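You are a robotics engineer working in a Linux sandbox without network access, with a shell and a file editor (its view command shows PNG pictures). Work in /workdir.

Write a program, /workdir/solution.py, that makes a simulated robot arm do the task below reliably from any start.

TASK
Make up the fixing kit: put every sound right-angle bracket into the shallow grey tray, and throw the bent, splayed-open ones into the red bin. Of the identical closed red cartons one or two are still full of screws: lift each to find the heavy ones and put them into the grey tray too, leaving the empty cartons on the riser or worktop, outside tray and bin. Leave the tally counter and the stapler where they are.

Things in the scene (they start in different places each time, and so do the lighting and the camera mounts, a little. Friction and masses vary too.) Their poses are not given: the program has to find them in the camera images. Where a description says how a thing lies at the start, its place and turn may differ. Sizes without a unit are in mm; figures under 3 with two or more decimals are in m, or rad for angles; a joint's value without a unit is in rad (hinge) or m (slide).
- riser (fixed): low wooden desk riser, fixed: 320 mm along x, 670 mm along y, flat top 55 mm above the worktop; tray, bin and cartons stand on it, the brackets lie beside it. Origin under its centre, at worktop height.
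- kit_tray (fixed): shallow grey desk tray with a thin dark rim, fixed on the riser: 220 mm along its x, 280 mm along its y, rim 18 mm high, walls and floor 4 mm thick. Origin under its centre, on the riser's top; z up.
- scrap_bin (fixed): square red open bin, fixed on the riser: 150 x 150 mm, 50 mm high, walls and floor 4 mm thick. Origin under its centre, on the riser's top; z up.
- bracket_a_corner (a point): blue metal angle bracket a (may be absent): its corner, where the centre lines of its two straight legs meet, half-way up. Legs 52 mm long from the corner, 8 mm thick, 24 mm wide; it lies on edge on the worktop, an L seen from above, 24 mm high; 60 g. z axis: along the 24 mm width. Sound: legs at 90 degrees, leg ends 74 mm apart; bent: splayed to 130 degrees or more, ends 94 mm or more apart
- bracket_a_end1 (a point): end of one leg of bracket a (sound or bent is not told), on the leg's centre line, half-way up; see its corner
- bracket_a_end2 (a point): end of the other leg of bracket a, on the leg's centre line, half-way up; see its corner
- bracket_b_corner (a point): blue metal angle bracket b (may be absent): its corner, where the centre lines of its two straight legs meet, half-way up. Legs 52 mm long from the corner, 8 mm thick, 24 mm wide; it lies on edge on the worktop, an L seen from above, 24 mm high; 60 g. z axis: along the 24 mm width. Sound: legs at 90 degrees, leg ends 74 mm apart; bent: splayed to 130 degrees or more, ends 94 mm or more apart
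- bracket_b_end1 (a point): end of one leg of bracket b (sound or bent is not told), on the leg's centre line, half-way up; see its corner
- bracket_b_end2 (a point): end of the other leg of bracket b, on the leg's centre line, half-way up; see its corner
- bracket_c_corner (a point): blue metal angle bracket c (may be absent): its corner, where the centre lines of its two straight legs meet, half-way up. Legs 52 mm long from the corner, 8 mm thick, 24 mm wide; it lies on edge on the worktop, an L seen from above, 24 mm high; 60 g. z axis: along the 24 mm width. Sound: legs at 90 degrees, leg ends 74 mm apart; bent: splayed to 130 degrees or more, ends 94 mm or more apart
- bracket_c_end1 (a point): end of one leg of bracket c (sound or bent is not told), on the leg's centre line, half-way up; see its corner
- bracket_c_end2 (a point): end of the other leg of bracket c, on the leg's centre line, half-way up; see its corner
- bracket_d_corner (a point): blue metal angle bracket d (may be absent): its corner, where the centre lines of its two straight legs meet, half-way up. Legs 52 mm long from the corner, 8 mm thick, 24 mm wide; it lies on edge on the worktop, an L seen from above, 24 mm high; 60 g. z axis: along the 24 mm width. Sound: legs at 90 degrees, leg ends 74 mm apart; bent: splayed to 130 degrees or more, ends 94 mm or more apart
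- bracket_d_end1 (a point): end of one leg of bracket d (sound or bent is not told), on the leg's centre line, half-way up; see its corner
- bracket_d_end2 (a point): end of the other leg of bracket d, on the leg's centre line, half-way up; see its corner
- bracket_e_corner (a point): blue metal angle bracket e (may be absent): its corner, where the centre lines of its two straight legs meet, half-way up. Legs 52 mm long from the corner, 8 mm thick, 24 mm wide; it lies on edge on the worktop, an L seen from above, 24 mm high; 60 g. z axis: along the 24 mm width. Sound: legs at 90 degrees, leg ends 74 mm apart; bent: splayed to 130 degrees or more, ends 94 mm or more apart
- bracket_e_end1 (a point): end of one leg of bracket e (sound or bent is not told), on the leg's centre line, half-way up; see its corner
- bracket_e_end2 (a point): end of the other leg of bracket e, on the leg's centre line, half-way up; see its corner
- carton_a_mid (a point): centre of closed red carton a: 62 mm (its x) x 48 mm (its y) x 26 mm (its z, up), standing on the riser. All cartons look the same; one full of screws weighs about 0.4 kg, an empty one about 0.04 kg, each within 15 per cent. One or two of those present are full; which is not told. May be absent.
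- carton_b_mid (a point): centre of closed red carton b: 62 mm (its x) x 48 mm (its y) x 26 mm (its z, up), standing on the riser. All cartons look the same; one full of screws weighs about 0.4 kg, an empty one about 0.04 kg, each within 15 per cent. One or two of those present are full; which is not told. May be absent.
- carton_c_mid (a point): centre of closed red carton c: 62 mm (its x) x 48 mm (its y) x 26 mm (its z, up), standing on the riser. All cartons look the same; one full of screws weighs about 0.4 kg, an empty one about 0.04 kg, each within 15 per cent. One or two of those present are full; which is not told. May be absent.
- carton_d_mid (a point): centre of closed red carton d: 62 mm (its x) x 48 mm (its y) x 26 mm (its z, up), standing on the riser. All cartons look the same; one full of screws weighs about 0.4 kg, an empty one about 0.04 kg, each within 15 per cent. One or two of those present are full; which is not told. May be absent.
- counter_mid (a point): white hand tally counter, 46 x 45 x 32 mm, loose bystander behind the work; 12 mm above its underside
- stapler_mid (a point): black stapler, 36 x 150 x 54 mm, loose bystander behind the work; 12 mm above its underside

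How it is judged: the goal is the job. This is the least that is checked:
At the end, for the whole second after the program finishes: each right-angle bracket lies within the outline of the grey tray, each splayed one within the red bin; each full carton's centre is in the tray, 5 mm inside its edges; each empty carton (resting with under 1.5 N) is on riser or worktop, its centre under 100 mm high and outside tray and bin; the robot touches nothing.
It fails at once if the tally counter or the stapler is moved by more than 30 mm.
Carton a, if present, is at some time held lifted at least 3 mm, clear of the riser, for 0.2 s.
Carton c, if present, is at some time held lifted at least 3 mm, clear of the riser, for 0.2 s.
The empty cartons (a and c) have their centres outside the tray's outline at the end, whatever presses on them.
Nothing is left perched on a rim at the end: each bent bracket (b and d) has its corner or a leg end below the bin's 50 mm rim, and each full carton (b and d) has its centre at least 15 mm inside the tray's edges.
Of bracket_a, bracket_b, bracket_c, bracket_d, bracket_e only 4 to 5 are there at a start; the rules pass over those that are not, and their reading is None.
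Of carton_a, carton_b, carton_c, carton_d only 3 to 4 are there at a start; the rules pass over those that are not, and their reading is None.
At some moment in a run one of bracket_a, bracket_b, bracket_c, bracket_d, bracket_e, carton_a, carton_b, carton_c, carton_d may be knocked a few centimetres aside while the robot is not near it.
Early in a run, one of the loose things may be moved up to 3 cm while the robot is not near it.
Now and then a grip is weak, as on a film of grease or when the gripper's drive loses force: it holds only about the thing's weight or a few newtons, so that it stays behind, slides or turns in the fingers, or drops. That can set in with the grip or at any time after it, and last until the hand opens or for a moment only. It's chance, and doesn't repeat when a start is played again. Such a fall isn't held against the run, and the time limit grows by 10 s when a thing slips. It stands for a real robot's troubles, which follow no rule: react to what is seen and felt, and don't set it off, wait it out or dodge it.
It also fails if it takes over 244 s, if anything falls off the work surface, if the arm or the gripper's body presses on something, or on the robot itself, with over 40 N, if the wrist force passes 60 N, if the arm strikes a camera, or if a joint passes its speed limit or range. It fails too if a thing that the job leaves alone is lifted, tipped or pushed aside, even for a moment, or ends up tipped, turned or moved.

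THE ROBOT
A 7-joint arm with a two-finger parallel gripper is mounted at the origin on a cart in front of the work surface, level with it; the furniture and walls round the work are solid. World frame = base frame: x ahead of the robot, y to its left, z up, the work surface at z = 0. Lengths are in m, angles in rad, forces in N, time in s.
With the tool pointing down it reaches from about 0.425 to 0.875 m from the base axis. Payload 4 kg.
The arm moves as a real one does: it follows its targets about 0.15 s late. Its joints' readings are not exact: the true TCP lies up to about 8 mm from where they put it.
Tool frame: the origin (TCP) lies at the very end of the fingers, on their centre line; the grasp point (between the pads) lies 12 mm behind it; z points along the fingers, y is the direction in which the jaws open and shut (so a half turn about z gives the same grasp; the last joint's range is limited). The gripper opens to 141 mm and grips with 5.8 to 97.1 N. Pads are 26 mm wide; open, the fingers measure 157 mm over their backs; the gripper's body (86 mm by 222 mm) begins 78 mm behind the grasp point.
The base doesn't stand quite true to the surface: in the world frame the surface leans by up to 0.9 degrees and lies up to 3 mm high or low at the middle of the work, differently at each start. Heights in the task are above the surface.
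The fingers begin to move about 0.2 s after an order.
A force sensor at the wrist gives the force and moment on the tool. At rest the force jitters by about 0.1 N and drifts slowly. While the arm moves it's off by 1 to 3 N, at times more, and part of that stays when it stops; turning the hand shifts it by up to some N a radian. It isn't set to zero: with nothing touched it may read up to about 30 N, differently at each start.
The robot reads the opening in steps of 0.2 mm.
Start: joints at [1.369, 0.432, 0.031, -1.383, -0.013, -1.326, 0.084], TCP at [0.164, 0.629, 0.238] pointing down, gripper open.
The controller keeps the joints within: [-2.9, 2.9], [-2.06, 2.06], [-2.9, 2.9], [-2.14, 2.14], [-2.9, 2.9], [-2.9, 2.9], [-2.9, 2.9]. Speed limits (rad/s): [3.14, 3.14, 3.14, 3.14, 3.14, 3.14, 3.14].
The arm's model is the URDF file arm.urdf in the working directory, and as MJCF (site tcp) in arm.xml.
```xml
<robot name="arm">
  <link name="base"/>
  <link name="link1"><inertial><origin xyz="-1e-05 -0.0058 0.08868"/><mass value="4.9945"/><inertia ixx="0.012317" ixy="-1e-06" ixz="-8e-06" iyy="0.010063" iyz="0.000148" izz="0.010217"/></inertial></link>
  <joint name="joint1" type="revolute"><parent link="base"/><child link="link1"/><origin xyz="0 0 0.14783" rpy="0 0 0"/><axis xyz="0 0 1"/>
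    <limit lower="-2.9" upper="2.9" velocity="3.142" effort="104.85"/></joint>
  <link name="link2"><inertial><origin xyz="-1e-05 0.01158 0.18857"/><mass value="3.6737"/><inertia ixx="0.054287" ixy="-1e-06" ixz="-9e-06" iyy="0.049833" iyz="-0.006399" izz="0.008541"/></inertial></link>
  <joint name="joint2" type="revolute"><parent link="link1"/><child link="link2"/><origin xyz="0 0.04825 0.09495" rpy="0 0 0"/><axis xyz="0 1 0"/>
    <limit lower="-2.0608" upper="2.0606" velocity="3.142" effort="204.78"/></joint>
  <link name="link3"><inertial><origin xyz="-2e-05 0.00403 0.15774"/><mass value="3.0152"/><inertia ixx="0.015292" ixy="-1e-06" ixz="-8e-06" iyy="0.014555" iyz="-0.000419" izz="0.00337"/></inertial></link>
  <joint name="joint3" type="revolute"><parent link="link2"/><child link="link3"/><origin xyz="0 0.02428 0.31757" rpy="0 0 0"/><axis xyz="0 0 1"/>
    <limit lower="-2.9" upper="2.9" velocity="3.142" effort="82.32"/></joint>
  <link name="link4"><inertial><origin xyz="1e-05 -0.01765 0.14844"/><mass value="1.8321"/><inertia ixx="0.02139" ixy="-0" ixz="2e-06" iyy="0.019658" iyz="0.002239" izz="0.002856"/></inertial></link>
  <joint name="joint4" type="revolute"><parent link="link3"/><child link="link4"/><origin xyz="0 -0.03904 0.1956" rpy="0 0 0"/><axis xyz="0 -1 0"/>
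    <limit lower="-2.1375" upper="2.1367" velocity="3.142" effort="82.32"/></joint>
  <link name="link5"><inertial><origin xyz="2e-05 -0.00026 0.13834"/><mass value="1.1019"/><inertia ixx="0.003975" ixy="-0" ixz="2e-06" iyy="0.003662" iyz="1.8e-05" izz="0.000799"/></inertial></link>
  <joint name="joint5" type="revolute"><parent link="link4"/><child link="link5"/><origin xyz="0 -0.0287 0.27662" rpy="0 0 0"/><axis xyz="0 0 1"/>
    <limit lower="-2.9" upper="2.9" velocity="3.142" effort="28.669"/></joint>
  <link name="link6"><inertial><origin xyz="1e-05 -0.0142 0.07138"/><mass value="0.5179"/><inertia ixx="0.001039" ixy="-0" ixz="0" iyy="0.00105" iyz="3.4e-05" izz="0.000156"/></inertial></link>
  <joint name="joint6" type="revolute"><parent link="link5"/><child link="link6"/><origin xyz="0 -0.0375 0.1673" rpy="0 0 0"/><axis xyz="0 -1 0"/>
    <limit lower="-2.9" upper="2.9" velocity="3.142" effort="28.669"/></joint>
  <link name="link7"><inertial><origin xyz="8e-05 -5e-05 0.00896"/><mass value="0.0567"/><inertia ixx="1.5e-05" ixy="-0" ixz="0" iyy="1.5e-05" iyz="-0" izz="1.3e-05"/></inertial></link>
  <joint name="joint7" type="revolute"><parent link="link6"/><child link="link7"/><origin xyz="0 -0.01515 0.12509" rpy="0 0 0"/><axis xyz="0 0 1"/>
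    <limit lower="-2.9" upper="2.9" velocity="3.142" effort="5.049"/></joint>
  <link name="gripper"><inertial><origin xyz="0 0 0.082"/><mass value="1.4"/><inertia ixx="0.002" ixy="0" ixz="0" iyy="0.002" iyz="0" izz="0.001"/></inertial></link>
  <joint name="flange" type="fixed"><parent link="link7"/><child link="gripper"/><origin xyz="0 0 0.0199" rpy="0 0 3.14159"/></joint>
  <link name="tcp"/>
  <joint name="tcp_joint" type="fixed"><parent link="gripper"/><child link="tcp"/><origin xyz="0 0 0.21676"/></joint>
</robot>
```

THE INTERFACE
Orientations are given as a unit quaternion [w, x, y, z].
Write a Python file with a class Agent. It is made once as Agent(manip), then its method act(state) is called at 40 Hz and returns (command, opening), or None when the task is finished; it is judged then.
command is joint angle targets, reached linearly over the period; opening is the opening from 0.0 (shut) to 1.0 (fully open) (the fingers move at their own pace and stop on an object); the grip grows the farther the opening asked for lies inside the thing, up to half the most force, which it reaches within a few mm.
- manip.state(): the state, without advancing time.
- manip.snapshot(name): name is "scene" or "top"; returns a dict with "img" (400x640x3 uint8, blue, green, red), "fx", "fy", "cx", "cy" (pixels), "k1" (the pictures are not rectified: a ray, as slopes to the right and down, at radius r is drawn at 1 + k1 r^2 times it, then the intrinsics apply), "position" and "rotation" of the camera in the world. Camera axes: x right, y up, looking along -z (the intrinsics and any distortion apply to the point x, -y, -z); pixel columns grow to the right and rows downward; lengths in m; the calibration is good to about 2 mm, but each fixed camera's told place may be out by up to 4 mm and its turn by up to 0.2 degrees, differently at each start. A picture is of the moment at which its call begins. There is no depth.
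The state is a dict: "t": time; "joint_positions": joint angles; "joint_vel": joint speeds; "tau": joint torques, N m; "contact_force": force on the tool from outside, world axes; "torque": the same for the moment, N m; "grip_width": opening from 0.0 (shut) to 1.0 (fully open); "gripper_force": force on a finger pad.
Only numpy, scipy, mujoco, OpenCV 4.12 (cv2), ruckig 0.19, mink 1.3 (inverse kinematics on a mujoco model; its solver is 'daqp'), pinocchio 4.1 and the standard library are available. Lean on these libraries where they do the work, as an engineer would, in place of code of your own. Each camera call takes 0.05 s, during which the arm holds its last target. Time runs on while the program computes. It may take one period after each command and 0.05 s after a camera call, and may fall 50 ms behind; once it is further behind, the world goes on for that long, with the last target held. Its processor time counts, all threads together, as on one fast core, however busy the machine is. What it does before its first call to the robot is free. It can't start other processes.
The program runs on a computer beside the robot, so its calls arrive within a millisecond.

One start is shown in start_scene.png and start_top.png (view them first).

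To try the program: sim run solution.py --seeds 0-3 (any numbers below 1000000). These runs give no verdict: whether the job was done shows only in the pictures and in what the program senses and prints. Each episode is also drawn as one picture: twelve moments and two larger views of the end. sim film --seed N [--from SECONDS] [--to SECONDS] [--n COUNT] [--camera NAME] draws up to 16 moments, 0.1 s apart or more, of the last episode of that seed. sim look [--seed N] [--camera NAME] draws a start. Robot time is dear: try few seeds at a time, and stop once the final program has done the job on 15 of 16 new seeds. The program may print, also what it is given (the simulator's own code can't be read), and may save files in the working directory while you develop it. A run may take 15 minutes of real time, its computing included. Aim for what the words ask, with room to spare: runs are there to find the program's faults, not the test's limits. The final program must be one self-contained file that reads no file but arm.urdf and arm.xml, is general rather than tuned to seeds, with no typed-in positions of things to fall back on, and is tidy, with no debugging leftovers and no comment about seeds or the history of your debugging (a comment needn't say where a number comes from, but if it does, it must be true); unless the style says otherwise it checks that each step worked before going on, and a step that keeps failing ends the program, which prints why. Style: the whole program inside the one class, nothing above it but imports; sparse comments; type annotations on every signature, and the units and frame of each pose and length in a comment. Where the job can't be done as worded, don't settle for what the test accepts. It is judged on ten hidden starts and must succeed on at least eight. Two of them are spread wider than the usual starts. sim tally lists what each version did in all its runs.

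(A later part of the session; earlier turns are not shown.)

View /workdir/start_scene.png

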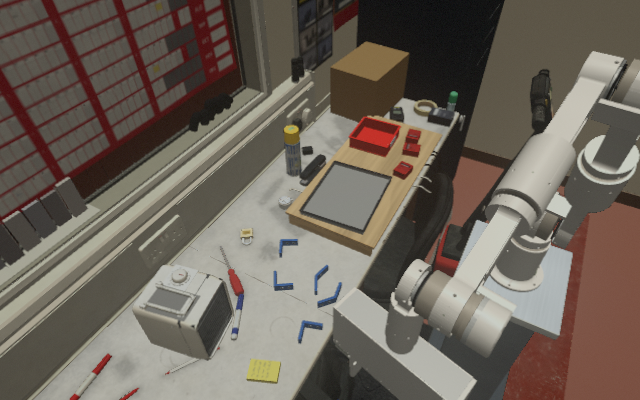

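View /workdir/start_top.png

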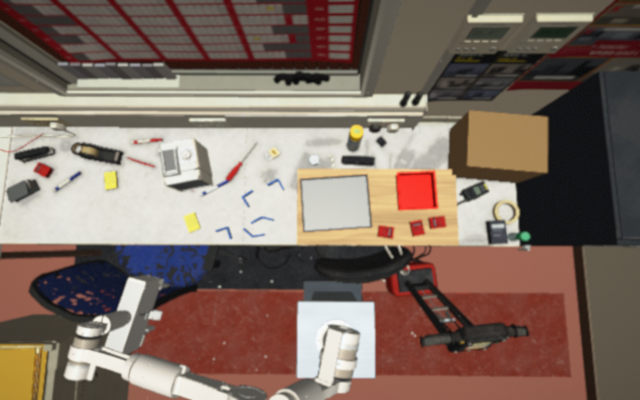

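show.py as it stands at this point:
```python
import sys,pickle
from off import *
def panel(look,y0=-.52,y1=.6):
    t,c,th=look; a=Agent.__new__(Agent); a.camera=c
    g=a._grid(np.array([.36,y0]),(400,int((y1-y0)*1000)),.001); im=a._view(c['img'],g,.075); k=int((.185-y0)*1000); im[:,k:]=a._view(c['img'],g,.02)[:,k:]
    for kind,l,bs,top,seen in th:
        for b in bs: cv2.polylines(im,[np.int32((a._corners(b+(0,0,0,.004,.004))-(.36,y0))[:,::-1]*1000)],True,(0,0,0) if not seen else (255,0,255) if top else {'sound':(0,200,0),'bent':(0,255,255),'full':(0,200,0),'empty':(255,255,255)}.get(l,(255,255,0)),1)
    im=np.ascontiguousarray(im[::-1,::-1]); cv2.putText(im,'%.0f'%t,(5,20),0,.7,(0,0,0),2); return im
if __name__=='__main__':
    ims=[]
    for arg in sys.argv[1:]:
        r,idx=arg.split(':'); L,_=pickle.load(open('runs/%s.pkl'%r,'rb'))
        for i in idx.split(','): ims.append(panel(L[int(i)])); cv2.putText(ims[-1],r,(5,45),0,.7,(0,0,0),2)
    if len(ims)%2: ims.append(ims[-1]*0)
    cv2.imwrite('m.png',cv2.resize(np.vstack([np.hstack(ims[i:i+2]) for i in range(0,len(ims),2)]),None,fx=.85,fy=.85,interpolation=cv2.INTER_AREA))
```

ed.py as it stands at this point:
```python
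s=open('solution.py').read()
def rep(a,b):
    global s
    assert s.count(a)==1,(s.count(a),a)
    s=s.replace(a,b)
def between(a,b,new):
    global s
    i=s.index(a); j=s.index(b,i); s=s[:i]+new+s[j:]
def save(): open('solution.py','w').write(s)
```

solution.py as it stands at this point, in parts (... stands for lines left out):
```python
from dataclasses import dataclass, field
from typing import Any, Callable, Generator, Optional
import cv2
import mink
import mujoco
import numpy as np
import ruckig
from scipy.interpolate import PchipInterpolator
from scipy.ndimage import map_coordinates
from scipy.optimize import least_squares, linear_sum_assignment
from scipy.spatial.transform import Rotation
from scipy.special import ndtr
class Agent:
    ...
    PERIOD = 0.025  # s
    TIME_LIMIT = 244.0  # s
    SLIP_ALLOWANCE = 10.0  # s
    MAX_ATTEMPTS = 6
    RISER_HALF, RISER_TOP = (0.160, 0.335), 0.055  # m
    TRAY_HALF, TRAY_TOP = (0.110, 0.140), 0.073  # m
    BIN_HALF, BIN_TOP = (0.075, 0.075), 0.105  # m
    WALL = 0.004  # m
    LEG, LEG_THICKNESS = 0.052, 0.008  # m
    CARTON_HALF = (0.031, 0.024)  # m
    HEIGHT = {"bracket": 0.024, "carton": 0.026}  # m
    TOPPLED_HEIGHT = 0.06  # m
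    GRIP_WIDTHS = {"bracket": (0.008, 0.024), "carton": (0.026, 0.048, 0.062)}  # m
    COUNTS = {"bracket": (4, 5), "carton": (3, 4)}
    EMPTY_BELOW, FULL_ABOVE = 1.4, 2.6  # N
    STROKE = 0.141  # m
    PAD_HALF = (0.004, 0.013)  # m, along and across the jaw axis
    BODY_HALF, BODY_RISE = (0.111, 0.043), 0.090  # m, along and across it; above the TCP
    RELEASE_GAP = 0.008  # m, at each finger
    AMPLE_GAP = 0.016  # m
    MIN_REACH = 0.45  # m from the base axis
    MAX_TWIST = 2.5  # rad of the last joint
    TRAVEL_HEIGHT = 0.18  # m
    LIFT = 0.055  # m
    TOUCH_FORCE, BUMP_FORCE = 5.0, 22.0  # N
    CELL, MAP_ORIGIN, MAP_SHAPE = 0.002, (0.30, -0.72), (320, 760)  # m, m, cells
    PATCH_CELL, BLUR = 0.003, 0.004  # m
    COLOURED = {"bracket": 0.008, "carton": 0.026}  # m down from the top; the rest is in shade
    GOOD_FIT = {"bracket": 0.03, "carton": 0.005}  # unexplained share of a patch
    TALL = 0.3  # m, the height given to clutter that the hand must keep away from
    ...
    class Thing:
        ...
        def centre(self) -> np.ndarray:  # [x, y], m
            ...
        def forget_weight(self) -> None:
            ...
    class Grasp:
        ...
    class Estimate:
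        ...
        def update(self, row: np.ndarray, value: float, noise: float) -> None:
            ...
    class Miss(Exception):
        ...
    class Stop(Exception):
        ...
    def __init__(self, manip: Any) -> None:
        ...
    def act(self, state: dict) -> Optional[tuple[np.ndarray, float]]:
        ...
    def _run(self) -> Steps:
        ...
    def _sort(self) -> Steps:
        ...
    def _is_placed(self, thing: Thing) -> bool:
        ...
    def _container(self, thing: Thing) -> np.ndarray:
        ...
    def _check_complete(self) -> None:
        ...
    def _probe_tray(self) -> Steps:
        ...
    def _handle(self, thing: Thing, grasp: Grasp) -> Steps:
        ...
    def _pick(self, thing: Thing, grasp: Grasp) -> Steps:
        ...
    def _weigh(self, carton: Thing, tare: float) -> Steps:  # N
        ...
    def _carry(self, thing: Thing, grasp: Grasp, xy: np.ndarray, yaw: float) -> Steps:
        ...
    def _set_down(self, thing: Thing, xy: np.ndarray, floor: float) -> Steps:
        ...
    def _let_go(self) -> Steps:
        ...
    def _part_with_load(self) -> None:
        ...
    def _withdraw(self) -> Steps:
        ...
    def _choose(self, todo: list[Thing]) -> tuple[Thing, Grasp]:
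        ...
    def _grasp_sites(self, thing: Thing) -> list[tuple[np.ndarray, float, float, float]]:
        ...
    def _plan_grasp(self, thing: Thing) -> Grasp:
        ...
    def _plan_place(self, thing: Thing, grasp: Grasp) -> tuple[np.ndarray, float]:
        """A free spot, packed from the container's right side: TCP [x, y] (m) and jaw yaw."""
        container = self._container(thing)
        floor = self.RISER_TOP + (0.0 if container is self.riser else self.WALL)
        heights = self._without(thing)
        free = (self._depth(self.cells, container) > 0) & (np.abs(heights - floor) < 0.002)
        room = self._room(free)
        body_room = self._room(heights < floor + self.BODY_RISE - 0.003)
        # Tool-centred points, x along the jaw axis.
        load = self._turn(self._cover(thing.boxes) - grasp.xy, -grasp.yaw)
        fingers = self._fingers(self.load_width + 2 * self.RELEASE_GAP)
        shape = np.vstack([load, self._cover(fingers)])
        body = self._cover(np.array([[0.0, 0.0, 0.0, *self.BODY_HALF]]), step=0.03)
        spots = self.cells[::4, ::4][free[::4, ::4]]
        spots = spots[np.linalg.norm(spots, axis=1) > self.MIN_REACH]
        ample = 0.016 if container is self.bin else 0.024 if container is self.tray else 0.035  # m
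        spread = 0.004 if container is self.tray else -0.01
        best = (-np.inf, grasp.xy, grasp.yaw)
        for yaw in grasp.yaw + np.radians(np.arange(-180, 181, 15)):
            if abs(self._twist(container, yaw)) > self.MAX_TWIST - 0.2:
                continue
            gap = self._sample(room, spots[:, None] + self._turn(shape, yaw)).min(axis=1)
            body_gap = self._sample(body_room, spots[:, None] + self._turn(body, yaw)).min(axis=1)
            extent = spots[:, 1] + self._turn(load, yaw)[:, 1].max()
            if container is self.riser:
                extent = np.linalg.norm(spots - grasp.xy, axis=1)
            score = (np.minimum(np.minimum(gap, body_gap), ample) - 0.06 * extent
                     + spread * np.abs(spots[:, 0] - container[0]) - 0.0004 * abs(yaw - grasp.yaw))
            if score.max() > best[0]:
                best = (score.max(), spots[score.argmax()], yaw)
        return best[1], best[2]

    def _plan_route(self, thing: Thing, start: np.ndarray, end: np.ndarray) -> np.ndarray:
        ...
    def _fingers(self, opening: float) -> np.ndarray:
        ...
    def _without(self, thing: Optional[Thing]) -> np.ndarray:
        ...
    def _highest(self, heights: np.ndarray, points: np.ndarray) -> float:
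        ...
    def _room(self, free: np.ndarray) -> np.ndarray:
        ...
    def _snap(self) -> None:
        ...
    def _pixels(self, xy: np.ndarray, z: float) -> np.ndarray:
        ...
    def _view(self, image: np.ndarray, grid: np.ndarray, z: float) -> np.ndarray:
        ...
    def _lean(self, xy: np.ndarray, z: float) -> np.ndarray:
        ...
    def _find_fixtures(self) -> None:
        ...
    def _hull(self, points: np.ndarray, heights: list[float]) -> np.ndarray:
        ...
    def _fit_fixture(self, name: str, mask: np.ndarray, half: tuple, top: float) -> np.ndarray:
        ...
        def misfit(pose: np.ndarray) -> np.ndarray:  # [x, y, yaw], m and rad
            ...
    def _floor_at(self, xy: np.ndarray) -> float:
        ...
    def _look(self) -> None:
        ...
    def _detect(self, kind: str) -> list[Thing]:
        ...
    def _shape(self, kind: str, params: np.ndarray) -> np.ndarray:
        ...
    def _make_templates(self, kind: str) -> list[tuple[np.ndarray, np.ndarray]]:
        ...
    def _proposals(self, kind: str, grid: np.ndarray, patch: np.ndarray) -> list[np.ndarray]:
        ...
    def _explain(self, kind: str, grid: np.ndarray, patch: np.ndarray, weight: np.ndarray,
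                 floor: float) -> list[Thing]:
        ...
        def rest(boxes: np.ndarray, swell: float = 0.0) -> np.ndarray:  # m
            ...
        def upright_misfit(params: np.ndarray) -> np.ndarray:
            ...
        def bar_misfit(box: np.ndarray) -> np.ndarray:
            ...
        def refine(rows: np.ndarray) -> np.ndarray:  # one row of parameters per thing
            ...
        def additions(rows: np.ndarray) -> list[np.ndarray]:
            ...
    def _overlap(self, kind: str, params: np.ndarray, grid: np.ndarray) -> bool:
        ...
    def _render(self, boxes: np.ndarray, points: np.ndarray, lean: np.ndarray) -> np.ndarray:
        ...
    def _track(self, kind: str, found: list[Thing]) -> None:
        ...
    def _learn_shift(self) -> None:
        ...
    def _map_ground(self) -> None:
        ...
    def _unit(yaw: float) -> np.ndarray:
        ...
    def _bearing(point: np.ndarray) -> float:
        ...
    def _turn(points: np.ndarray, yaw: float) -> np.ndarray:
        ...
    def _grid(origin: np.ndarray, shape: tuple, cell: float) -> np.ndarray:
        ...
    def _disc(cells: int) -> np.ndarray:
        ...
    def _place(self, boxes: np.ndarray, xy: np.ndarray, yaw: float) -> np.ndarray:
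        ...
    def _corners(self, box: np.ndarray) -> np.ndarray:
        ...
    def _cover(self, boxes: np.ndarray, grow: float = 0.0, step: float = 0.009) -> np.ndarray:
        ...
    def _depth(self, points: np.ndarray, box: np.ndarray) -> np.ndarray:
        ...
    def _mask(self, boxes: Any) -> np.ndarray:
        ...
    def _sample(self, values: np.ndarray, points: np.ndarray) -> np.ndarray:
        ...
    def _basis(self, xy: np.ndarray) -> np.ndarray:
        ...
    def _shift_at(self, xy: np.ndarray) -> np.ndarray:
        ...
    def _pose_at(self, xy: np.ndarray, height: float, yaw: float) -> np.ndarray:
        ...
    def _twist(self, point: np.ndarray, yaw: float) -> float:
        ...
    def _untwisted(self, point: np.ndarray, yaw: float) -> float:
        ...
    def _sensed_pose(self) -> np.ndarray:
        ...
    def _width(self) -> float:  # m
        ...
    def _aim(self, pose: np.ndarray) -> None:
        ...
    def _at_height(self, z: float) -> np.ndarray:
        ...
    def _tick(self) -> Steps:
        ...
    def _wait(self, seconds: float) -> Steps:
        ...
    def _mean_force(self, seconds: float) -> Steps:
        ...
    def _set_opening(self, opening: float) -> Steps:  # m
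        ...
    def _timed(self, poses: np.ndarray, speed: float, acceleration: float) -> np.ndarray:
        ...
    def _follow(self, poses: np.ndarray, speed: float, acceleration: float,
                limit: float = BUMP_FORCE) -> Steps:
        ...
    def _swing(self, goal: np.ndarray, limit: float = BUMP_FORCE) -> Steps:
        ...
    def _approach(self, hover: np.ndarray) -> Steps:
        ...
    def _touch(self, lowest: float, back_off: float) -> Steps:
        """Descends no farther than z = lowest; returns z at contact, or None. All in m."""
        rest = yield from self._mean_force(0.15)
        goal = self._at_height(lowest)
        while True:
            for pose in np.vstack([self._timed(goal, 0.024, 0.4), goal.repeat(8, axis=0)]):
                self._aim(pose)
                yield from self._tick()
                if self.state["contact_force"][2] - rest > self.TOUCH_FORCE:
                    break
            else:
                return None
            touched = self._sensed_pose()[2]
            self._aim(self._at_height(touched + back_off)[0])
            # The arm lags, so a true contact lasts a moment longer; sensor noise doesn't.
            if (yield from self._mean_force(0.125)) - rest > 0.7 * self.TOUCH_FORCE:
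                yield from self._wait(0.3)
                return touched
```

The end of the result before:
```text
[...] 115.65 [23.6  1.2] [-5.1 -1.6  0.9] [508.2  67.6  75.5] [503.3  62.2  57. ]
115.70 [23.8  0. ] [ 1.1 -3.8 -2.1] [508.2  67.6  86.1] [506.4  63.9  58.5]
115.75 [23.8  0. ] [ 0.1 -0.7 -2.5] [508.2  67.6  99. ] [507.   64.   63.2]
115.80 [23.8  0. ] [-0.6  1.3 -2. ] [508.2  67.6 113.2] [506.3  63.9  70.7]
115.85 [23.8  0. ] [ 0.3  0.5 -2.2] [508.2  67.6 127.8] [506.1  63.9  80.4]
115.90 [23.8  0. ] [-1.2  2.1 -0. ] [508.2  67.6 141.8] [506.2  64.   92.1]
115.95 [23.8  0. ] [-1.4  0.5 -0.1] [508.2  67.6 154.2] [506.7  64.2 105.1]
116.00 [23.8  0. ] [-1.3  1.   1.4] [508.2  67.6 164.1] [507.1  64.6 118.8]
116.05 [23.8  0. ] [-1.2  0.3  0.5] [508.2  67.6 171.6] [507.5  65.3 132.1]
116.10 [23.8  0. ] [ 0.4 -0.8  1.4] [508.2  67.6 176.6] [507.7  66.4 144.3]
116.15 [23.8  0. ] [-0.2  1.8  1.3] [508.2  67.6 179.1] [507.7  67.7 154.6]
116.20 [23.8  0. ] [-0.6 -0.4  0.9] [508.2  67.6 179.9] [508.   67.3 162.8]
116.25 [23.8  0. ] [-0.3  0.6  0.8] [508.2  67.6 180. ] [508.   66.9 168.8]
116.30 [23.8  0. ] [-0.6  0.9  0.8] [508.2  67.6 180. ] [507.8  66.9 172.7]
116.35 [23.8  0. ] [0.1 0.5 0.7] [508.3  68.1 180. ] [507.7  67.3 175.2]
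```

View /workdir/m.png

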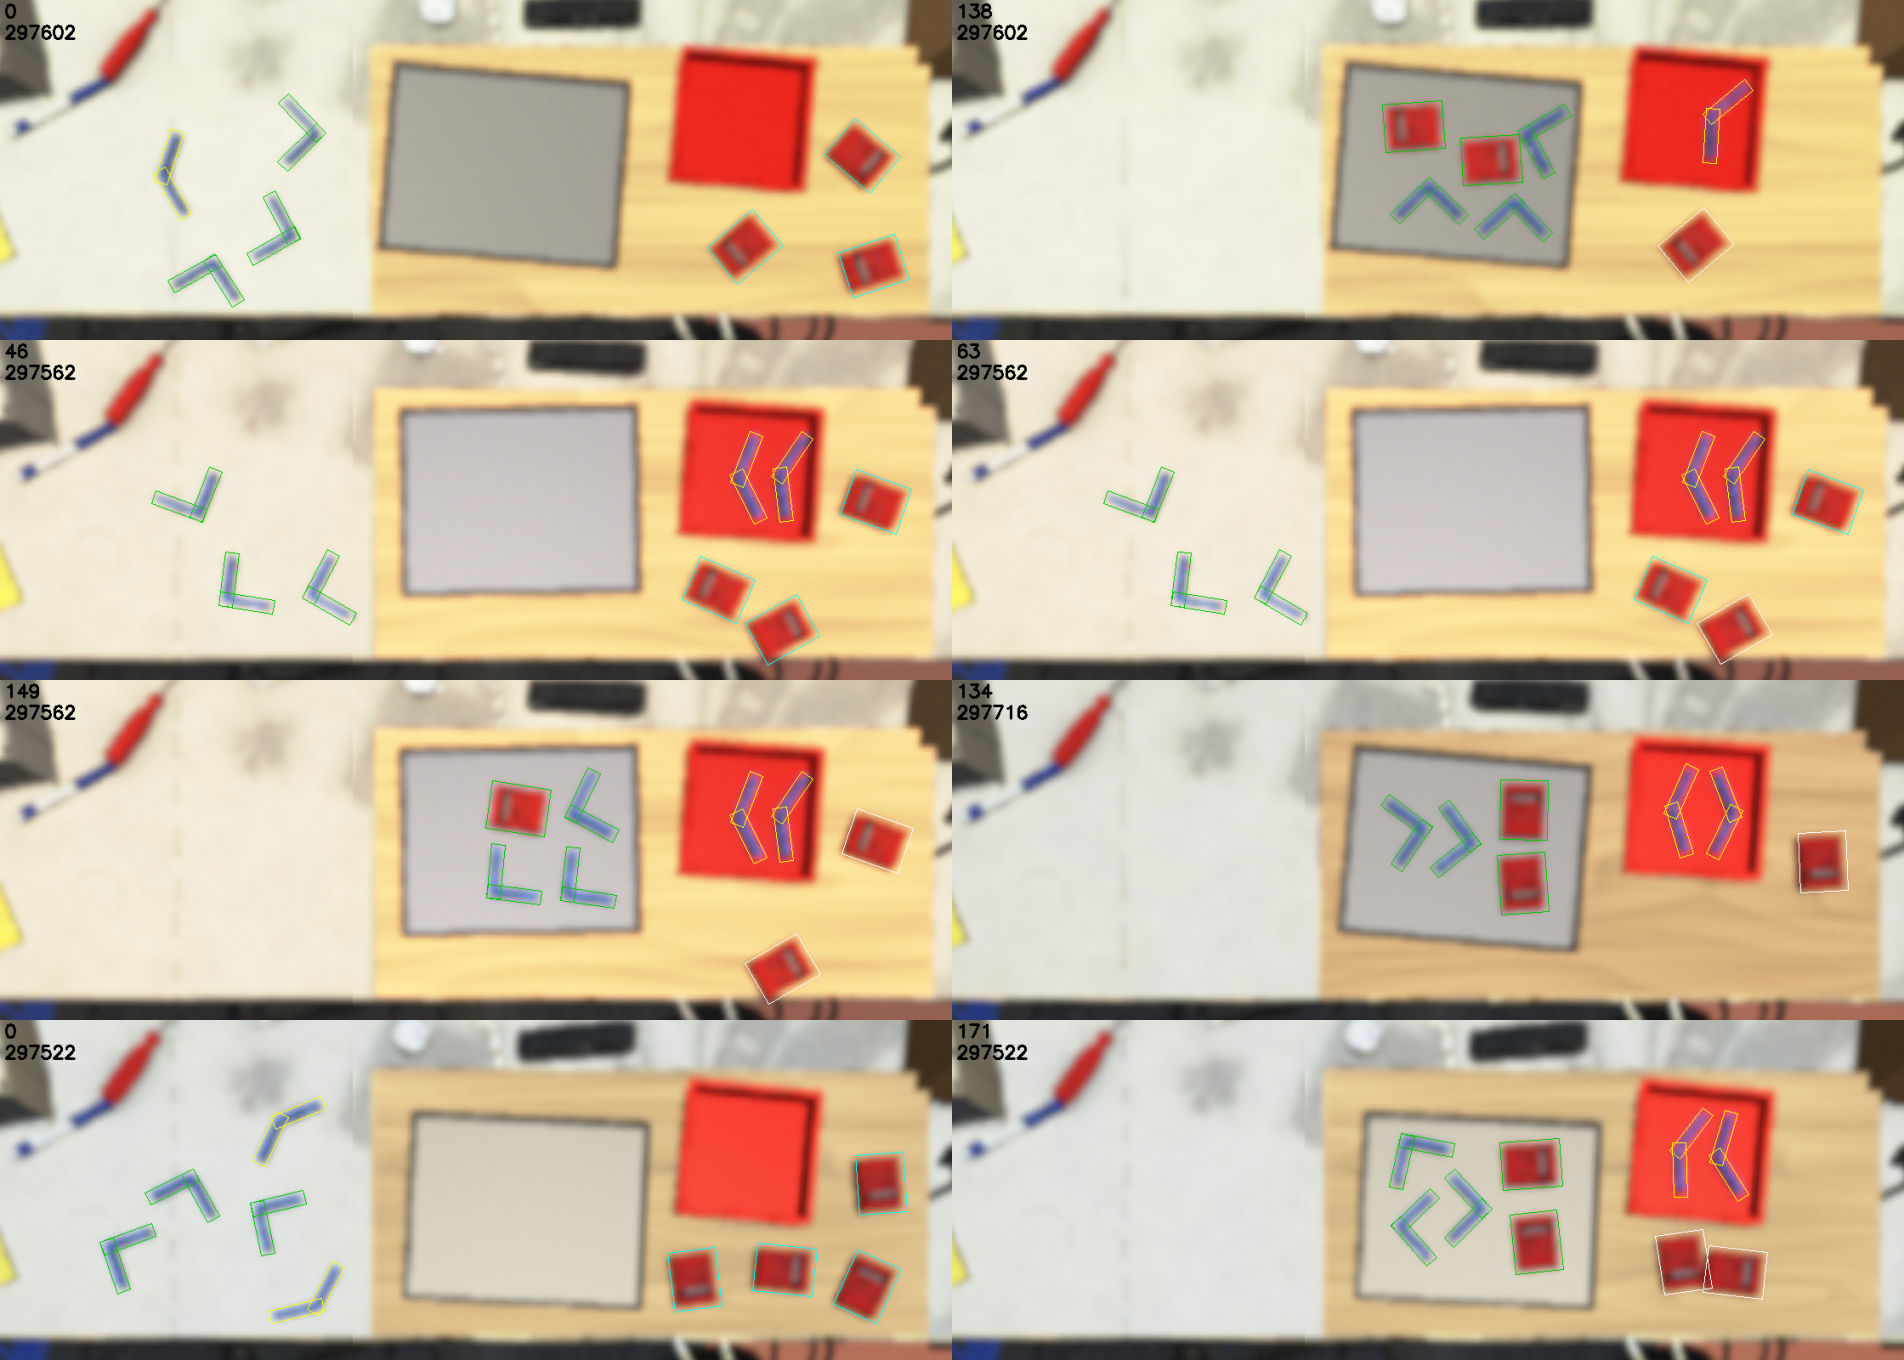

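```bash
cd /workdir; python3 show.py 297602:4,5,7,8 297522:3,4
cat > tr.py <<'E'
import pickle,numpy as np,mujoco,sys
np.set_printoptions(precision=1,suppress=True,linewidth=150)
m=mujoco.MjModel.from_xml_path('/workdir/arm.xml'); d=mujoco.MjData(m)
def fk(q): d.qpos[:]=q; mujoco.mj_kinematics(m,d); return d.site_xpos[0].copy()
_,g=pickle.load(open('/workdir/runs/%s.pkl'%sys.argv[1],'rb')); F=g[:,3:6]-g[0,3:6]
for j in np.flatnonzero((g[:,0]>float(sys.argv[2]))&(g[:,0]<float(sys.argv[3])))[::int(sys.argv[4])]: print('%.2f'%g[j,0],np.r_[g[j,1]*1e3,g[j,2]],F[j],g[j,6:9]*1e3,fk(g[j,10:])*1e3)
E
python3 tr.py 297562 74.5 77.5 3; echo;  python3 tr.py 297602 132.5 135.5 3
```

View /workdir/m.png

```text
74.53 [ 7.8 48.5] [-0.3 -0.6 -0.8] [628.2 -79.1  86.5] [628.3 -76.9  90.6]
74.60 [ 7.8 48.6] [ 0.7 -0.6 -0.7] [628.2 -79.1  84.7] [629.3 -77.8  89.6]
74.67 [ 7.8 48.5] [ 0.8 -0.7 -0.5] [628.2 -79.1  82.9] [630.2 -78.4  88.3]
74.75 [ 7.8 48.6] [ 0.6 -0.9 -0.5] [628.2 -79.1  81.1] [629.9 -78.9  86.3]
74.83 [ 7.8 48.6] [-0.6 -0.4 -0.1] [628.2 -79.1  79.3] [629.4 -79.1  84.2]
74.90 [ 7.8 48.6] [ 0.3 -0.3 -0.5] [628.2 -79.1  77.5] [628.9 -79.3  82.1]
74.97 [ 7.8 48.5] [ 0.3 -0.6 -0.8] [628.2 -79.1  75.7] [628.7 -79.3  80.1]
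75.05 [ 7.8 48.5] [ 0.3 -0.3 -0.4] [628.2 -79.1  73.9] [628.5 -79.2  78.1]
75.12 [ 7.8 48.5] [ 0.3 -0.9 -1.3] [628.2 -79.1  72.1] [628.4 -79.1  76.3]
75.20 [ 7.8 48.5] [ 0.3 -0.3 -0.6] [628.2 -79.1  70.3] [628.3 -79.1  74.4]
75.28 [ 7.8 48.5] [ 0.5 -0.2 -0.7] [628.2 -79.1  68.5] [628.3 -79.1  72.6]
75.35 [ 7.8 48.6] [ 0.4 -0.4 -0.2] [628.2 -79.1  66.7] [628.2 -79.2  70.8]
75.42 [ 7.8 48.6] [ 0.3 -0.  -0.6] [628.2 -79.1  64.9] [628.2 -79.1  69. ]
75.50 [ 7.8 48.5] [ 0.  -0.6 -0.5] [628.2 -79.1  63.1] [628.2 -79.1  67.1]
75.58 [ 7.8 48.6] [ 0.4 -1.1 -0.6] [628.2 -79.1  61.3] [628.2 -79.1  65.3]
75.65 [ 7.8 48.6] [ 0.3 -0.6  2.9] [628.2 -79.1  59.5] [628.2 -79.1  63.6]
75.72 [ 7.8 48.6] [ 0.7  0.2 10.7] [628.2 -79.1  64. ] [628.2 -79.3  63.3]
75.80 [ 7.8 48.6] [ 1.1 -0.  10. ] [628.2 -79.1  64. ] [628.2 -79.4  63.3]
75.88 [ 7.8 48.6] [ 0.8 -0.1  9.5] [628.2 -79.1  64. ] [628.1 -79.4  63.3]
75.95 [ 7.8 48.6] [ 0.8 -0.1  9.4] [628.2 -79.1  64. ] [628.1 -79.4  63.3]
76.03 [ 7.8 48.6] [ 0.9 -0.3  9.4] [628.2 -79.1  64. ] [628.1 -79.4  63.3]
76.10 [ 7.8 48.6] [ 0.9 -0.2  9.5] [628.2 -79.1  64. ] [628.1 -79.4  63.3]
76.17 [ 7.8 48.6] [ 0.8 -0.4  9.4] [628.2 -79.1  64. ] [628.1 -79.4  63.3]
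76.25 [ 7.8 48.6] [ 1.  -0.3  9.5] [628.2 -79.1  64. ] [628.1 -79.4  63.3]
76.33 [8.9 0. ] [ 0.4 -1.   0.4] [628.2 -79.1  64. ] [628.3 -79.4  63. ]
76.40 [16.6  0. ] [-0.  -0.8  1.8] [628.2 -79.1  64. ] [628.5 -79.5  63. ]
76.47 [22.4  0. ] [-0.1 -0.1 -1.9] [628.2 -79.1  64. ] [627.9 -79.2  62.5]
76.55 [23.5  0. ] [ 0.2 -0.4 -0.4] [628.2 -79.1  64. ] [627.6 -79.4  62.6]
76.62 [23.8  0. ] [-0.  -0.5  1.1] [628.2 -79.1  64. ] [628.  -79.4  62.9]
76.70 [23.8  0. ] [-0.1 -0.3  0.1] [628.2 -79.1  65.3] [627.5 -79.3  62.7]
76.78 [23.8  0. ] [ 0.4 -0.4 -0.4] [628.2 -79.1  70.9] [627.6 -79.3  62.6]
76.85 [23.8  0. ] [ 0.2 -0.8 -1. ] [628.2 -79.1  82.2] [626.2 -79.3  63.3]
76.92 [23.8  0. ] [-0.1 -0.4 -2.3] [628.2 -79.1  99. ] [624.5 -79.2  67.9]
77.00 [23.8  0. ] [ 0.9  0.3 -0.8] [628.2 -79.1 119.5] [625.  -79.3  78.8]
77.08 [23.8  0. ] [ 1.8  0.6 -0.6] [628.2 -79.1 140.4] [626.5 -79.3  94.7]
77.15 [23.8  0. ] [-0.2  0.5 -1.3] [628.2 -79.1 158.3] [627.  -79.3 113.6]
77.22 [23.8  0. ] [ 0.4 -1.3 -0.1] [628.2 -79.1 170.9] [627.6 -79.3 133.5]
77.30 [23.8  0. ] [ 0.4 -1.1  1.3] [628.2 -79.1 177.8] [628.  -79.4 151.2]
77.38 [23.8  0. ] [ 0.5 -0.3  0.3] [628.2 -79.1 179.9] [628.2 -79.4 164.8]
77.45 [23.8  0. ] [-0.2 -1.2  1.3] [628.2 -79.1 180. ] [628.2 -79.4 173.2]

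132.53 [ 7.8 48.5] [-1.  -0.3 -1. ] [613.4 -99.7  74.7] [613.4 -99.7  78.8]
132.60 [ 7.8 48.5] [-0.7  0.  -1.1] [613.4 -99.7  72.9] [613.3 -99.7  76.9]
132.68 [ 7.8 48.5] [-0.5  0.3 -0.6] [613.4 -99.7  71.1] [613.3 -99.7  75.1]
132.75 [ 7.8 48.5] [-0.6 -0.3 -0.6] [613.4 -99.7  69.3] [613.3 -99.8  73.4]
132.82 [ 7.8 48.5] [-1.1  0.2 -0.3] [613.4 -99.7  67.5] [613.4 -99.8  71.6]
132.90 [ 7.8 48.5] [-0.6  0.3 -0.6] [613.4 -99.7  65.7] [613.3 -99.8  69.7]
132.97 [ 7.8 48.5] [-1.1  0.3 -0.6] [613.4 -99.7  63.9] [613.3 -99.8  67.9]
133.05 [ 7.8 48.5] [-1.   0.5 -0.3] [613.4 -99.7  62.1] [613.3 -99.8  66.2]
133.12 [7.9 6.7] [-0.4 -0.1 -0.7] [613.4 -99.7  60.3] [613.4 -99.9  64.4]
133.20 [ 7.8 48.6] [-0.8  0.3 -0.5] [613.4 -99.7  58.5] [613.3 -99.8  62.5]
133.28 [ 7.8 48.6] [-0.4  0.4  6.2] [613.4 -99.7  61.9] [613.4 -99.9  61.4]
133.35 [ 7.8 48.6] [-0.2  0.8  7.2] [613.4 -99.7  61.9] [613.3 -99.9  61.4]
133.43 [ 7.8 48.6] [-0.3  0.8  7.7] [613.4 -99.7  61.9] [613.3 -99.9  61.3]
133.50 [ 7.8 48.6] [-0.2  0.5  8.1] [613.4 -99.7  61.9] [613.3 -99.9  61.3]
133.57 [ 7.8 48.6] [-0.2  0.7  7.8] [613.4 -99.7  61.9] [613.3 -99.9  61.3]
133.65 [ 7.8 48.6] [-0.   0.8  7.7] [613.4 -99.7  61.9] [613.3 -99.9  61.3]
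133.72 [ 7.8 48.6] [0.  0.6 7.8] [613.4 -99.7  61.9] [613.3 -99.9  61.3]
133.80 [ 7.8 48.6] [-0.1  0.8  8. ] [613.4 -99.7  61.9] [613.3 -99.9  61.3]
133.88 [ 7.8 48.6] [-0.2  0.6  7.8] [613.4 -99.7  61.9] [613.3 -99.9  61.3]
133.95 [13.6  0. ] [-1.   0.6 -0.9] [613.4 -99.7  61.9] [613.4 -99.9  60.7]
134.03 [21.2  0. ] [-0.8  0.1 -1. ] [613.4 -99.7  61.9] [613.1 -99.9  60.7]
134.10 [23.3  0. ] [-1. -0.  1.] [613.4 -99.7  61.9] [612.8 -99.9  61. ]
134.18 [23.6  0. ] [-0.8  0.2  0.4] [613.4 -99.7  61.9] [612.3 -99.8  61. ]
134.25 [23.8  0. ] [-0.9 -0.  -1. ] [613.4 -99.7  62.5] [612.2 -99.8  60.8]
134.32 [23.8  0. ] [-0.7 -0.1 -0.4] [613.4 -99.7  66.4] [612.1 -99.9  60.9]
134.40 [23.8  0. ] [-0.6  0.3 -0.3] [613.4 -99.7  75.8] [611.8 -99.8  61.1]
134.47 [23.8  0. ] [-1.3  0.  -2.4] [613.4 -99.7  90.7] [611.  -99.7  63.5]
134.55 [23.8  0. ] [-0.7  0.2 -2.3] [613.4 -99.7 110.5] [610.2 -99.7  72.3]
134.62 [23.8  0. ] [-0.6  0.9 -1.1] [613.4 -99.7 131.8] [610.7 -99.7  86.7]
134.70 [23.8  0. ] [-1.   1.2 -0.1] [613.4 -99.7 151.5] [611.4 -99.8 104.8]
134.78 [23.8  0. ] [-1.7  1.8 -0.4] [613.4 -99.7 166.4] [612.1 -99.8 124.9]
134.85 [23.8  0. ] [-0.6  1.8  0.5] [613.4 -99.7 175.6] [612.6 -99.9 144. ]
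134.93 [23.8  0. ] [-0.6  0.6  1.1] [613.4 -99.7 179.5] [612.9 -99.9 159.5]
135.00 [23.8  0. ] [-0.5 -0.   1.8] [613.4 -99.7 180. ] [613.  -99.9 170. ]
135.07 [23.8  0. ] [-1.3 -0.2  0.9] [613.4 -99.5 180. ] [ 612.9 -100.   175.6]
135.15 [23.8  0. ] [-0.8  0.1  0.3] [614.  -95.9 180.2] [612.7 -99.9 177.8]
135.22 [23.8  0. ] [-0.7 -0.2 -0.1] [616.  -85.2 180.9] [612.6 -99.8 178.6]
135.30 [23.8  0. ] [-1.2 -0.1  0.3] [618.9 -66.2 182.2] [612.9 -98.8 179.2]
135.38 [23.8  0. ] [-1.8 -4.6  1.4] [622.2 -38.9 183.9] [613.6 -95.  180.7]
135.45 [23.8  0. ] [ 0.1 -4.7  0.5] [624.5  -3.4 186.1] [616.1 -75.2 181.8]
```

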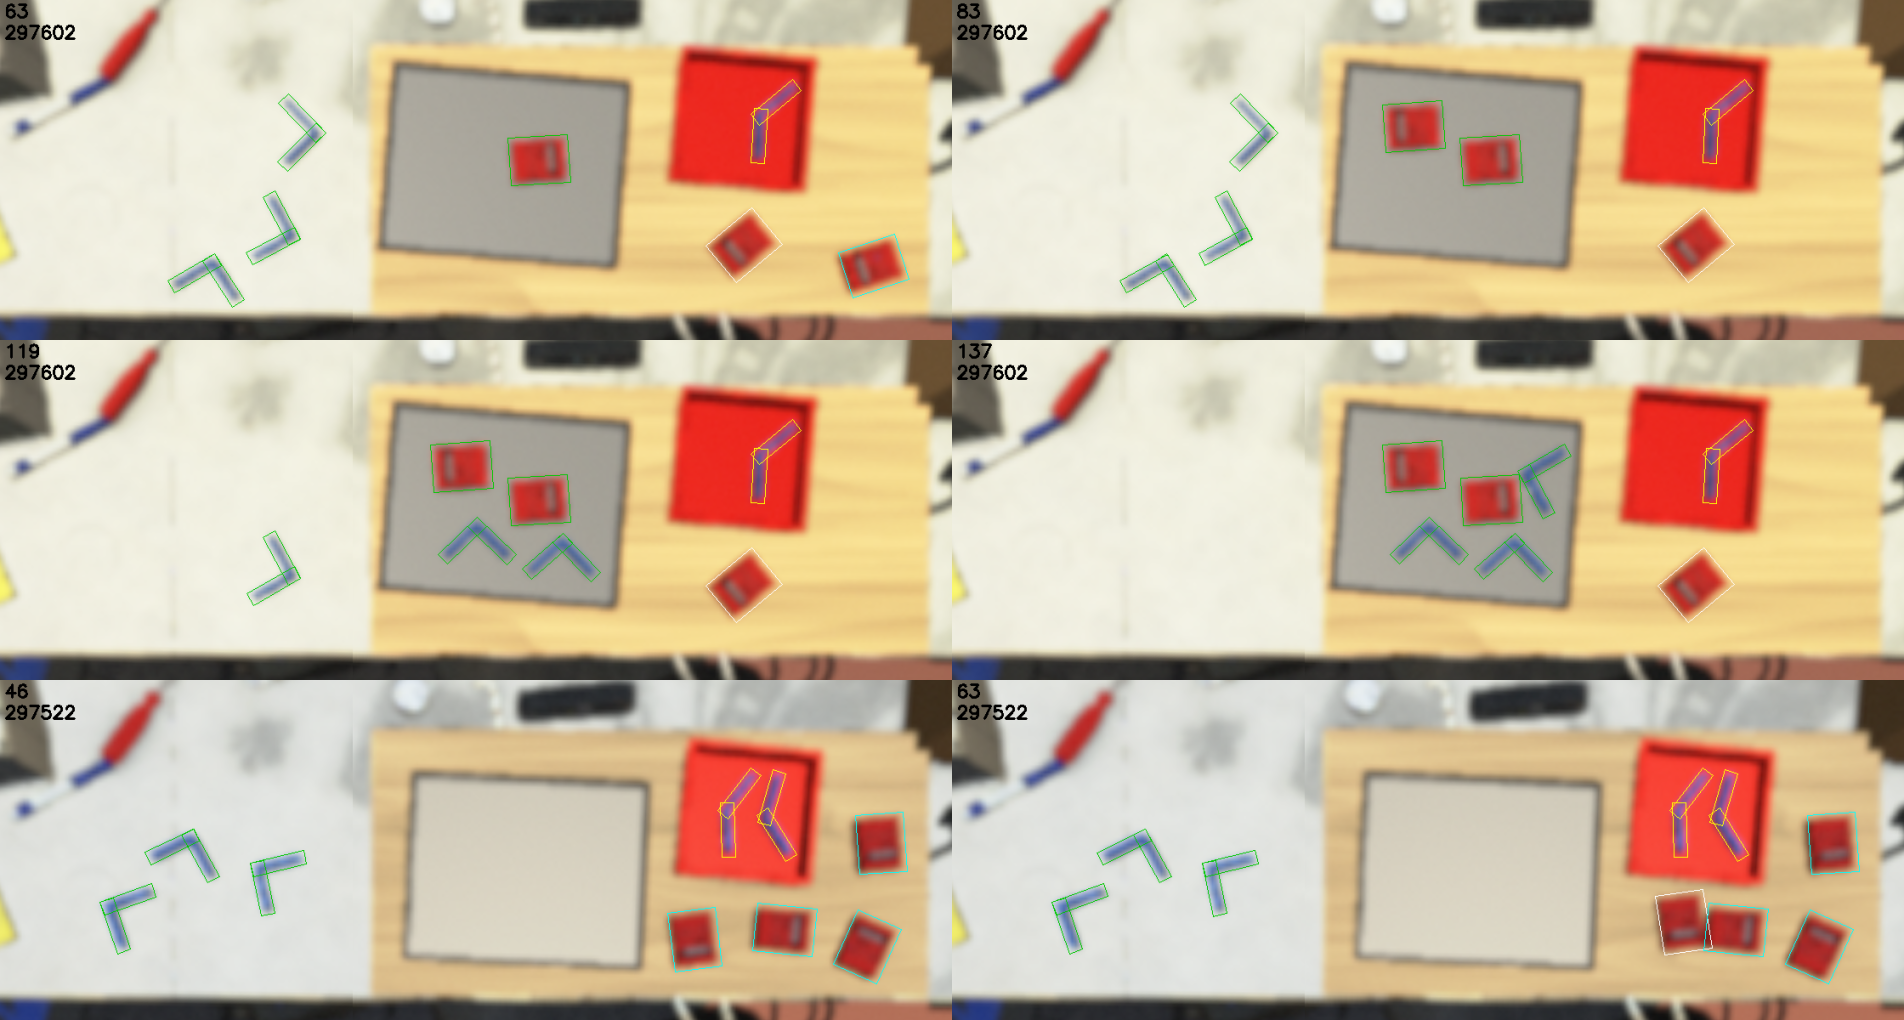

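```bash
cd /workdir; python3 - <<'E'
from ed import *
between('''            self._aim(self._at_height(touched + back_off)[0])''','''                return touched
''','''            self._aim(self._at_height(touched + 0.008)[0])
            # The arm lags, so a true contact lasts a moment longer; sensor noise doesn't.
            if (yield from self._mean_force(0.1)) - rest > 0.7 * self.TOUCH_FORCE:
                # Joint friction keeps the hand pressed down unless it is first pulled well back.
                for _ in range(24):
                    if self.state["contact_force"][2] - rest < self.TOUCH_FORCE:
                        break
                    yield from self._tick()
                self._aim(self._at_height(touched + back_off)[0])
                yield from self._wait(0.25)
''')
rep('''"""Descends no farther than z = lowest; returns z at contact, or None. All in m."""''','''"""Descends to contact, or to z = lowest, and backs off; returns the contact's z (m)."""''')
rep("0.024 if container is self.tray","0.021 if container is self.tray")
save()
E
cat > drop.py <<'E'

Logged = Agent
class Agent(Logged):
    at=None; rng=np.random.default_rng(); nd=0
    def _follow(s,poses,v,a,limit=22.):
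        if s.load is not None and v==.35 and len(s.load.attempts)==1 and s.nd<4:
            s.nd+=1; T=len(s._timed(poses,v,a))*.025; s.at=s.state['t']+T*s.rng.uniform(.25,.75)-.1
        yield from super()._follow(poses,v,a,limit)
    def act(s,st):
        r=super().act(st)
        if r is not None and s.at and s.at<st['t']<s.at+.2: return r[0],(s.load_width+.012)/.141
        return r
E
cat solution.py tail.py drop.py > dev.py; sim run dev.py --seeds 6-8
```

```text
seed 6: ran (195.82 s, 19.8 s of it while the program computed)
  peaks (forces smoothed over 0.04 s; joint_speed as a share of its limit): {'wrist_N': 13.05, 'joint_speed': 0.51}
  printed:
    run 475488
    0.0 things ['bent', 'sound', 'sound', 'sound', 'carton', 'carton', 'carton']
    8 bent (0.590,0.254) sc16 op46 dz0.9 w7.8 gf49
    19 s, bracket: it slipped from the fingers
    21.7   CHANGED ['bent:45T', 'sound:63']
    22 carton (0.463,-0.211) sc16 op86 dz1.6 w47.9 gf49 W=4.15
    33 s, carton: it slipped from the fingers
    35.8   CHANGED ['bent:1T', 'carton:97']
    36 carton (0.475,-0.339) sc16 op86 dz0.0 w47.9 gf49 W=0.79 dz-0.2
    53.3   CHANGED ['bent:0T']
    53 carton (0.556,-0.444) sc16 op90 dz-0.8 w47.9 gf49 W=0.61 dz-0.6
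    70.3   CHANGED ['bent:0T']
    70 sound (0.531,0.267) sc16 op46 dz0.4 w7.8 gf49
    80 s, bracket: it slipped from the fingers
    82.9   CHANGED ['bent:0T', 'sound:44']
    83 sound (0.525,0.465) sc16 op46 dz0.1 w7.8 gf49
    94 s, bracket: it slipped from the fingers
    95.9   CHANGED ['bent:1T', 'sound:77T']
    96 sound (0.443,0.428) sc15 op42 dz0.3 w7.8 gf49 dz-1.3
    115.1   CHANGED ['bent:0T', 'sound:0T']
    115 carton (0.524,-0.080) sc9 op74 dz-0.1 w47.9 gf49 W=4.36 dz-0.4
    130.7   CHANGED ['bent:0T', 'sound:0T']
    131 bent (0.625,-0.192) sc1 op61 dz49.7 w23.0 gf48 dz-1.2
    148.8   CHANGED ['sound:0T']
    148.8 things ['bent', 'sound', 'sound', 'sound', 'empty', 'empty', 'full', 'bent']
    149 sound (0.565,0.179) sc-7 op25 dz54.7
    155 s, bracket: a finger landed on top of something
    157.8   CHANGED ['sound:0T']
    158 sound (0.565,0.179) sc-10 op25 dz54.7
    164 s, bracket: a finger landed on top of something
    166.3   CHANGED ['sound:0T']
    166 sound (0.565,0.179) sc-13 op25 dz54.7
    172 s, bracket: a finger landed on top of something
    174.8   CHANGED ['sound:0T']
    175 sound (0.565,0.179) sc-16 op25 dz54.7
    181 s, bracket: a finger landed on top of something
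    183.9   CHANGED ['sound:0T']
    184 sound (0.565,0.179) sc-19 op25 dz54.7
    190 s, bracket: a finger landed on top of something
    192.9   CHANGED ['sound:0T']
    Stopped: a bracket keeps failing: a finger landed on top of something
    innov [-5.9, -0.8, -3.5, 1.6] shift [ 0.1 -0.2 -2.8  5.6  2.1 -4.3] level [ 1.1 -8.   2.5]
seed 7: stopped at 264.01 s: out of time (264.01 s, 31.74 s of it while the program computed)
  peaks (forces smoothed over 0.04 s; joint_speed as a share of its limit): {'wrist_N': 39.01, 'joint_speed': 0.58}
  printed:
    run 475516
    0.0 things ['bent', 'sound', 'sound', 'bent', 'sound', 'carton', 'carton', 'carton']
    8 bent (0.610,0.253) sc16 op46 dz3.4 w7.8 gf49
    18 s, bracket: it slipped from the fingers
    20.8   CHANGED ['bent:32T']
    21 bent (0.462,0.279) sc16 op46 dz0.1 w7.8 gf27
    32 s, bracket: it slipped from the fingers
    34.7   CHANGED ['bent:1T', 'bent:100']
    34.7 things ['bent', 'sound', 'sound', 'bent', 'sound', 'carton', 'carton', 'carton', 'bent']
    35 carton (0.461,-0.458) sc16 op86 dz-0.9 w47.9 gf5 W=0.77 dz-3.5
    52.6   CHANGED ['bent:0T']
    53 carton (0.453,-0.327) sc15 op100 dz0.2 w61.8 gf48 W=4.10
    65 s, carton: it slipped from the fingers
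    68.3   CHANGED ['bent:0T', 'carton:97']
    68 sound (0.570,0.329) sc16 op50 dz0.3 w7.8 gf49
    79 s, bracket: it slipped from the fingers
    81.9   CHANGED ['bent:0T', 'sound:204']
    82 sound (0.572,0.314) sc16 op50 dz0.1 w7.8 gf49 dz8.8
    102.6   CHANGED ['bent:0T']
    103 sound (0.492,0.440) sc16 op46 dz-0.0 w7.8 gf49 dz-0.5
    122.1   CHANGED ['bent:0T']
    122 sound (0.410,0.405) sc16 op50 dz-0.0 w7.8 gf48 dz-0.3
    140.2   CHANGED ['bent:0T']
    140 carton (0.577,-0.421) sc14 op96 dz-0.3 w61.8 gf49 W=4.23 dz-0.1
    161.6   CHANGED ['bent:0T']
    162 carton (0.473,-0.171) sc4 op76 dz20.9
    170 s, carton: a finger landed on top of something
    173.3   CHANGED ['bent:0T']
    173 bent (0.585,-0.117) sc2 op54 dz0.2
    183 s, bracket: the fingers shut to 33 mm
    185.8   CHANGED ['bent:2T']
    186 bent (0.436,-0.118) sc1 op50 dz-0.1
    194 s, bracket: the fingers shut to 28 mm
    197.0   CHANGED ['bent:0T']
    197 bent (0.437,-0.108) sc1 op50 dz-0.0
    206 s, bracket: the fingers shut to 28 mm
    208.6   CHANGED ['bent:0T']
    209 carton (0.478,-0.174) sc1 op58 dz-0.0 w47.9 gf48 W=4.08 dz-0.6
    227.8   CHANGED ['bent:0T']
    228 bent (0.498,-0.125) sc1 op46 dz0.0
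    238 s, bracket: the hand bumped into something
    242.7   CHANGED ['bent:0T', 'bent:29']
    243 bent (0.503,-0.115) sc-1 op50 dz0.0
    253 s, bracket: the hand bumped into something
    257.3   CHANGED ['bent:0T', 'bent:36']
    257 bent (0.440,-0.092) sc1 op46
seed 8: stopped at 254.01 s: out of time (254.01 s, 32.4 s of it while the program computed)
  peaks (forces smoothed over 0.04 s; joint_speed as a share of its limit): {'wrist_N': 31.95, 'joint_speed': 0.52}
  printed:
    run 475427
    0.0 things ['sound', 'sound', 'sound', 'bent', 'bent', 'carton', 'carton', 'carton']
    8 bent (0.424,0.302) sc16 op46 dz0.6 w7.8 gf49
    18 s, bracket: it slipped from the fingers
    20.5   CHANGED ['bent:127', 'carton:55', 'carton:65']
    20.5 things ['sound', 'sound', 'sound', 'bent', 'bent', 'carton', 'carton', 'carton', 'bent']
    21 bent (0.489,0.420) sc16 op46 dz-0.9 w7.8 gf49
    31 s, bracket: it slipped from the fingers
    34.1   CHANGED ['bent:64']
    34.1 things ['sound', 'sound', 'sound', 'bent', 'bent', 'carton', 'carton', 'carton', 'bent', 'bent']
    34 carton (0.449,-0.177) sc16 op86 dz0.8 w47.9 gf48 W=0.62 dz-0.8
    51 carton (0.461,-0.261) sc16 op86 dz0.2 w47.9 gf48 W=3.80
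    65 s, carton: it slipped from the fingers
    67.6   CHANGED ['carton:17']
    68 carton (0.499,-0.423) sc16 op86 dz-0.1 w47.9 gf48 W=0.66 dz-0.3
    85.3   CHANGED ['bent:0 UNSEEN', 'bent:5T']
    85 bent (0.578,-0.083) sc14 op60 dz-0.0 w23.5 gf49
    97 s, bracket: it slipped from the fingers
    99.9   CHANGED ['bent:69', 'bent:58']
    100 sound (0.657,0.225) sc15 op50 dz-0.1 w7.8 gf23 dz-3.3
    119.4   CHANGED ['sound:21']
    119 sound (0.611,0.303) sc16 op50 dz-0.1 w7.8 gf49 dz-0.4
    137.1   CHANGED ['bent:21']
    137 carton (0.492,-0.102) sc2 op72 dz0.2 w61.8 gf49 W=3.77 dz-0.8
    153 bent (0.564,0.211) sc1 op46 dz0.2 w23.6 gf48 dz-1.2
    174.5   CHANGED ['sound:21', 'bent:533']
    175 sound (0.519,0.244) sc15 op42 dz0.1 w7.8 gf48 dz-0.5
    193.8   CHANGED ['bent:21']
    194 bent (0.532,-0.162) sc-0 op46 dz49.3
    201 s, bracket: a finger landed on top of something
    203 bent (0.530,-0.174) sc-0 op46 dz49.3
    210 s, bracket: a finger landed on top of something
    213 bent (0.599,-0.166) sc-0 op38 dz7.0
    222 s, bracket: the fingers shut to 4 mm
    225.1   CHANGED ['bent:0 UNSEEN', 'bent:12T']
    225 bent (0.576,-0.161) sc-1 op30 dz49.4
    234 s, bracket: the fingers shut to 0 mm
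    236.5   CHANGED ['bent:0 UNSEEN', 'bent:0T']
    236 bent (0.576,-0.161) sc-4 op30 dz49.4
    245 s, bracket: the fingers shut to 0 mm
    248.0   CHANGED ['bent:0 UNSEEN', 'bent:0T']
    248 bent (0.576,-0.161) sc-7 op30
seed 6 drawn, picture: /workdir/pics/film_13_6.png
seed 7 drawn, picture: /workdir/pics/film_13_7.png
seed 8 drawn, picture: /workdir/pics/film_13_8.png
3 run
```

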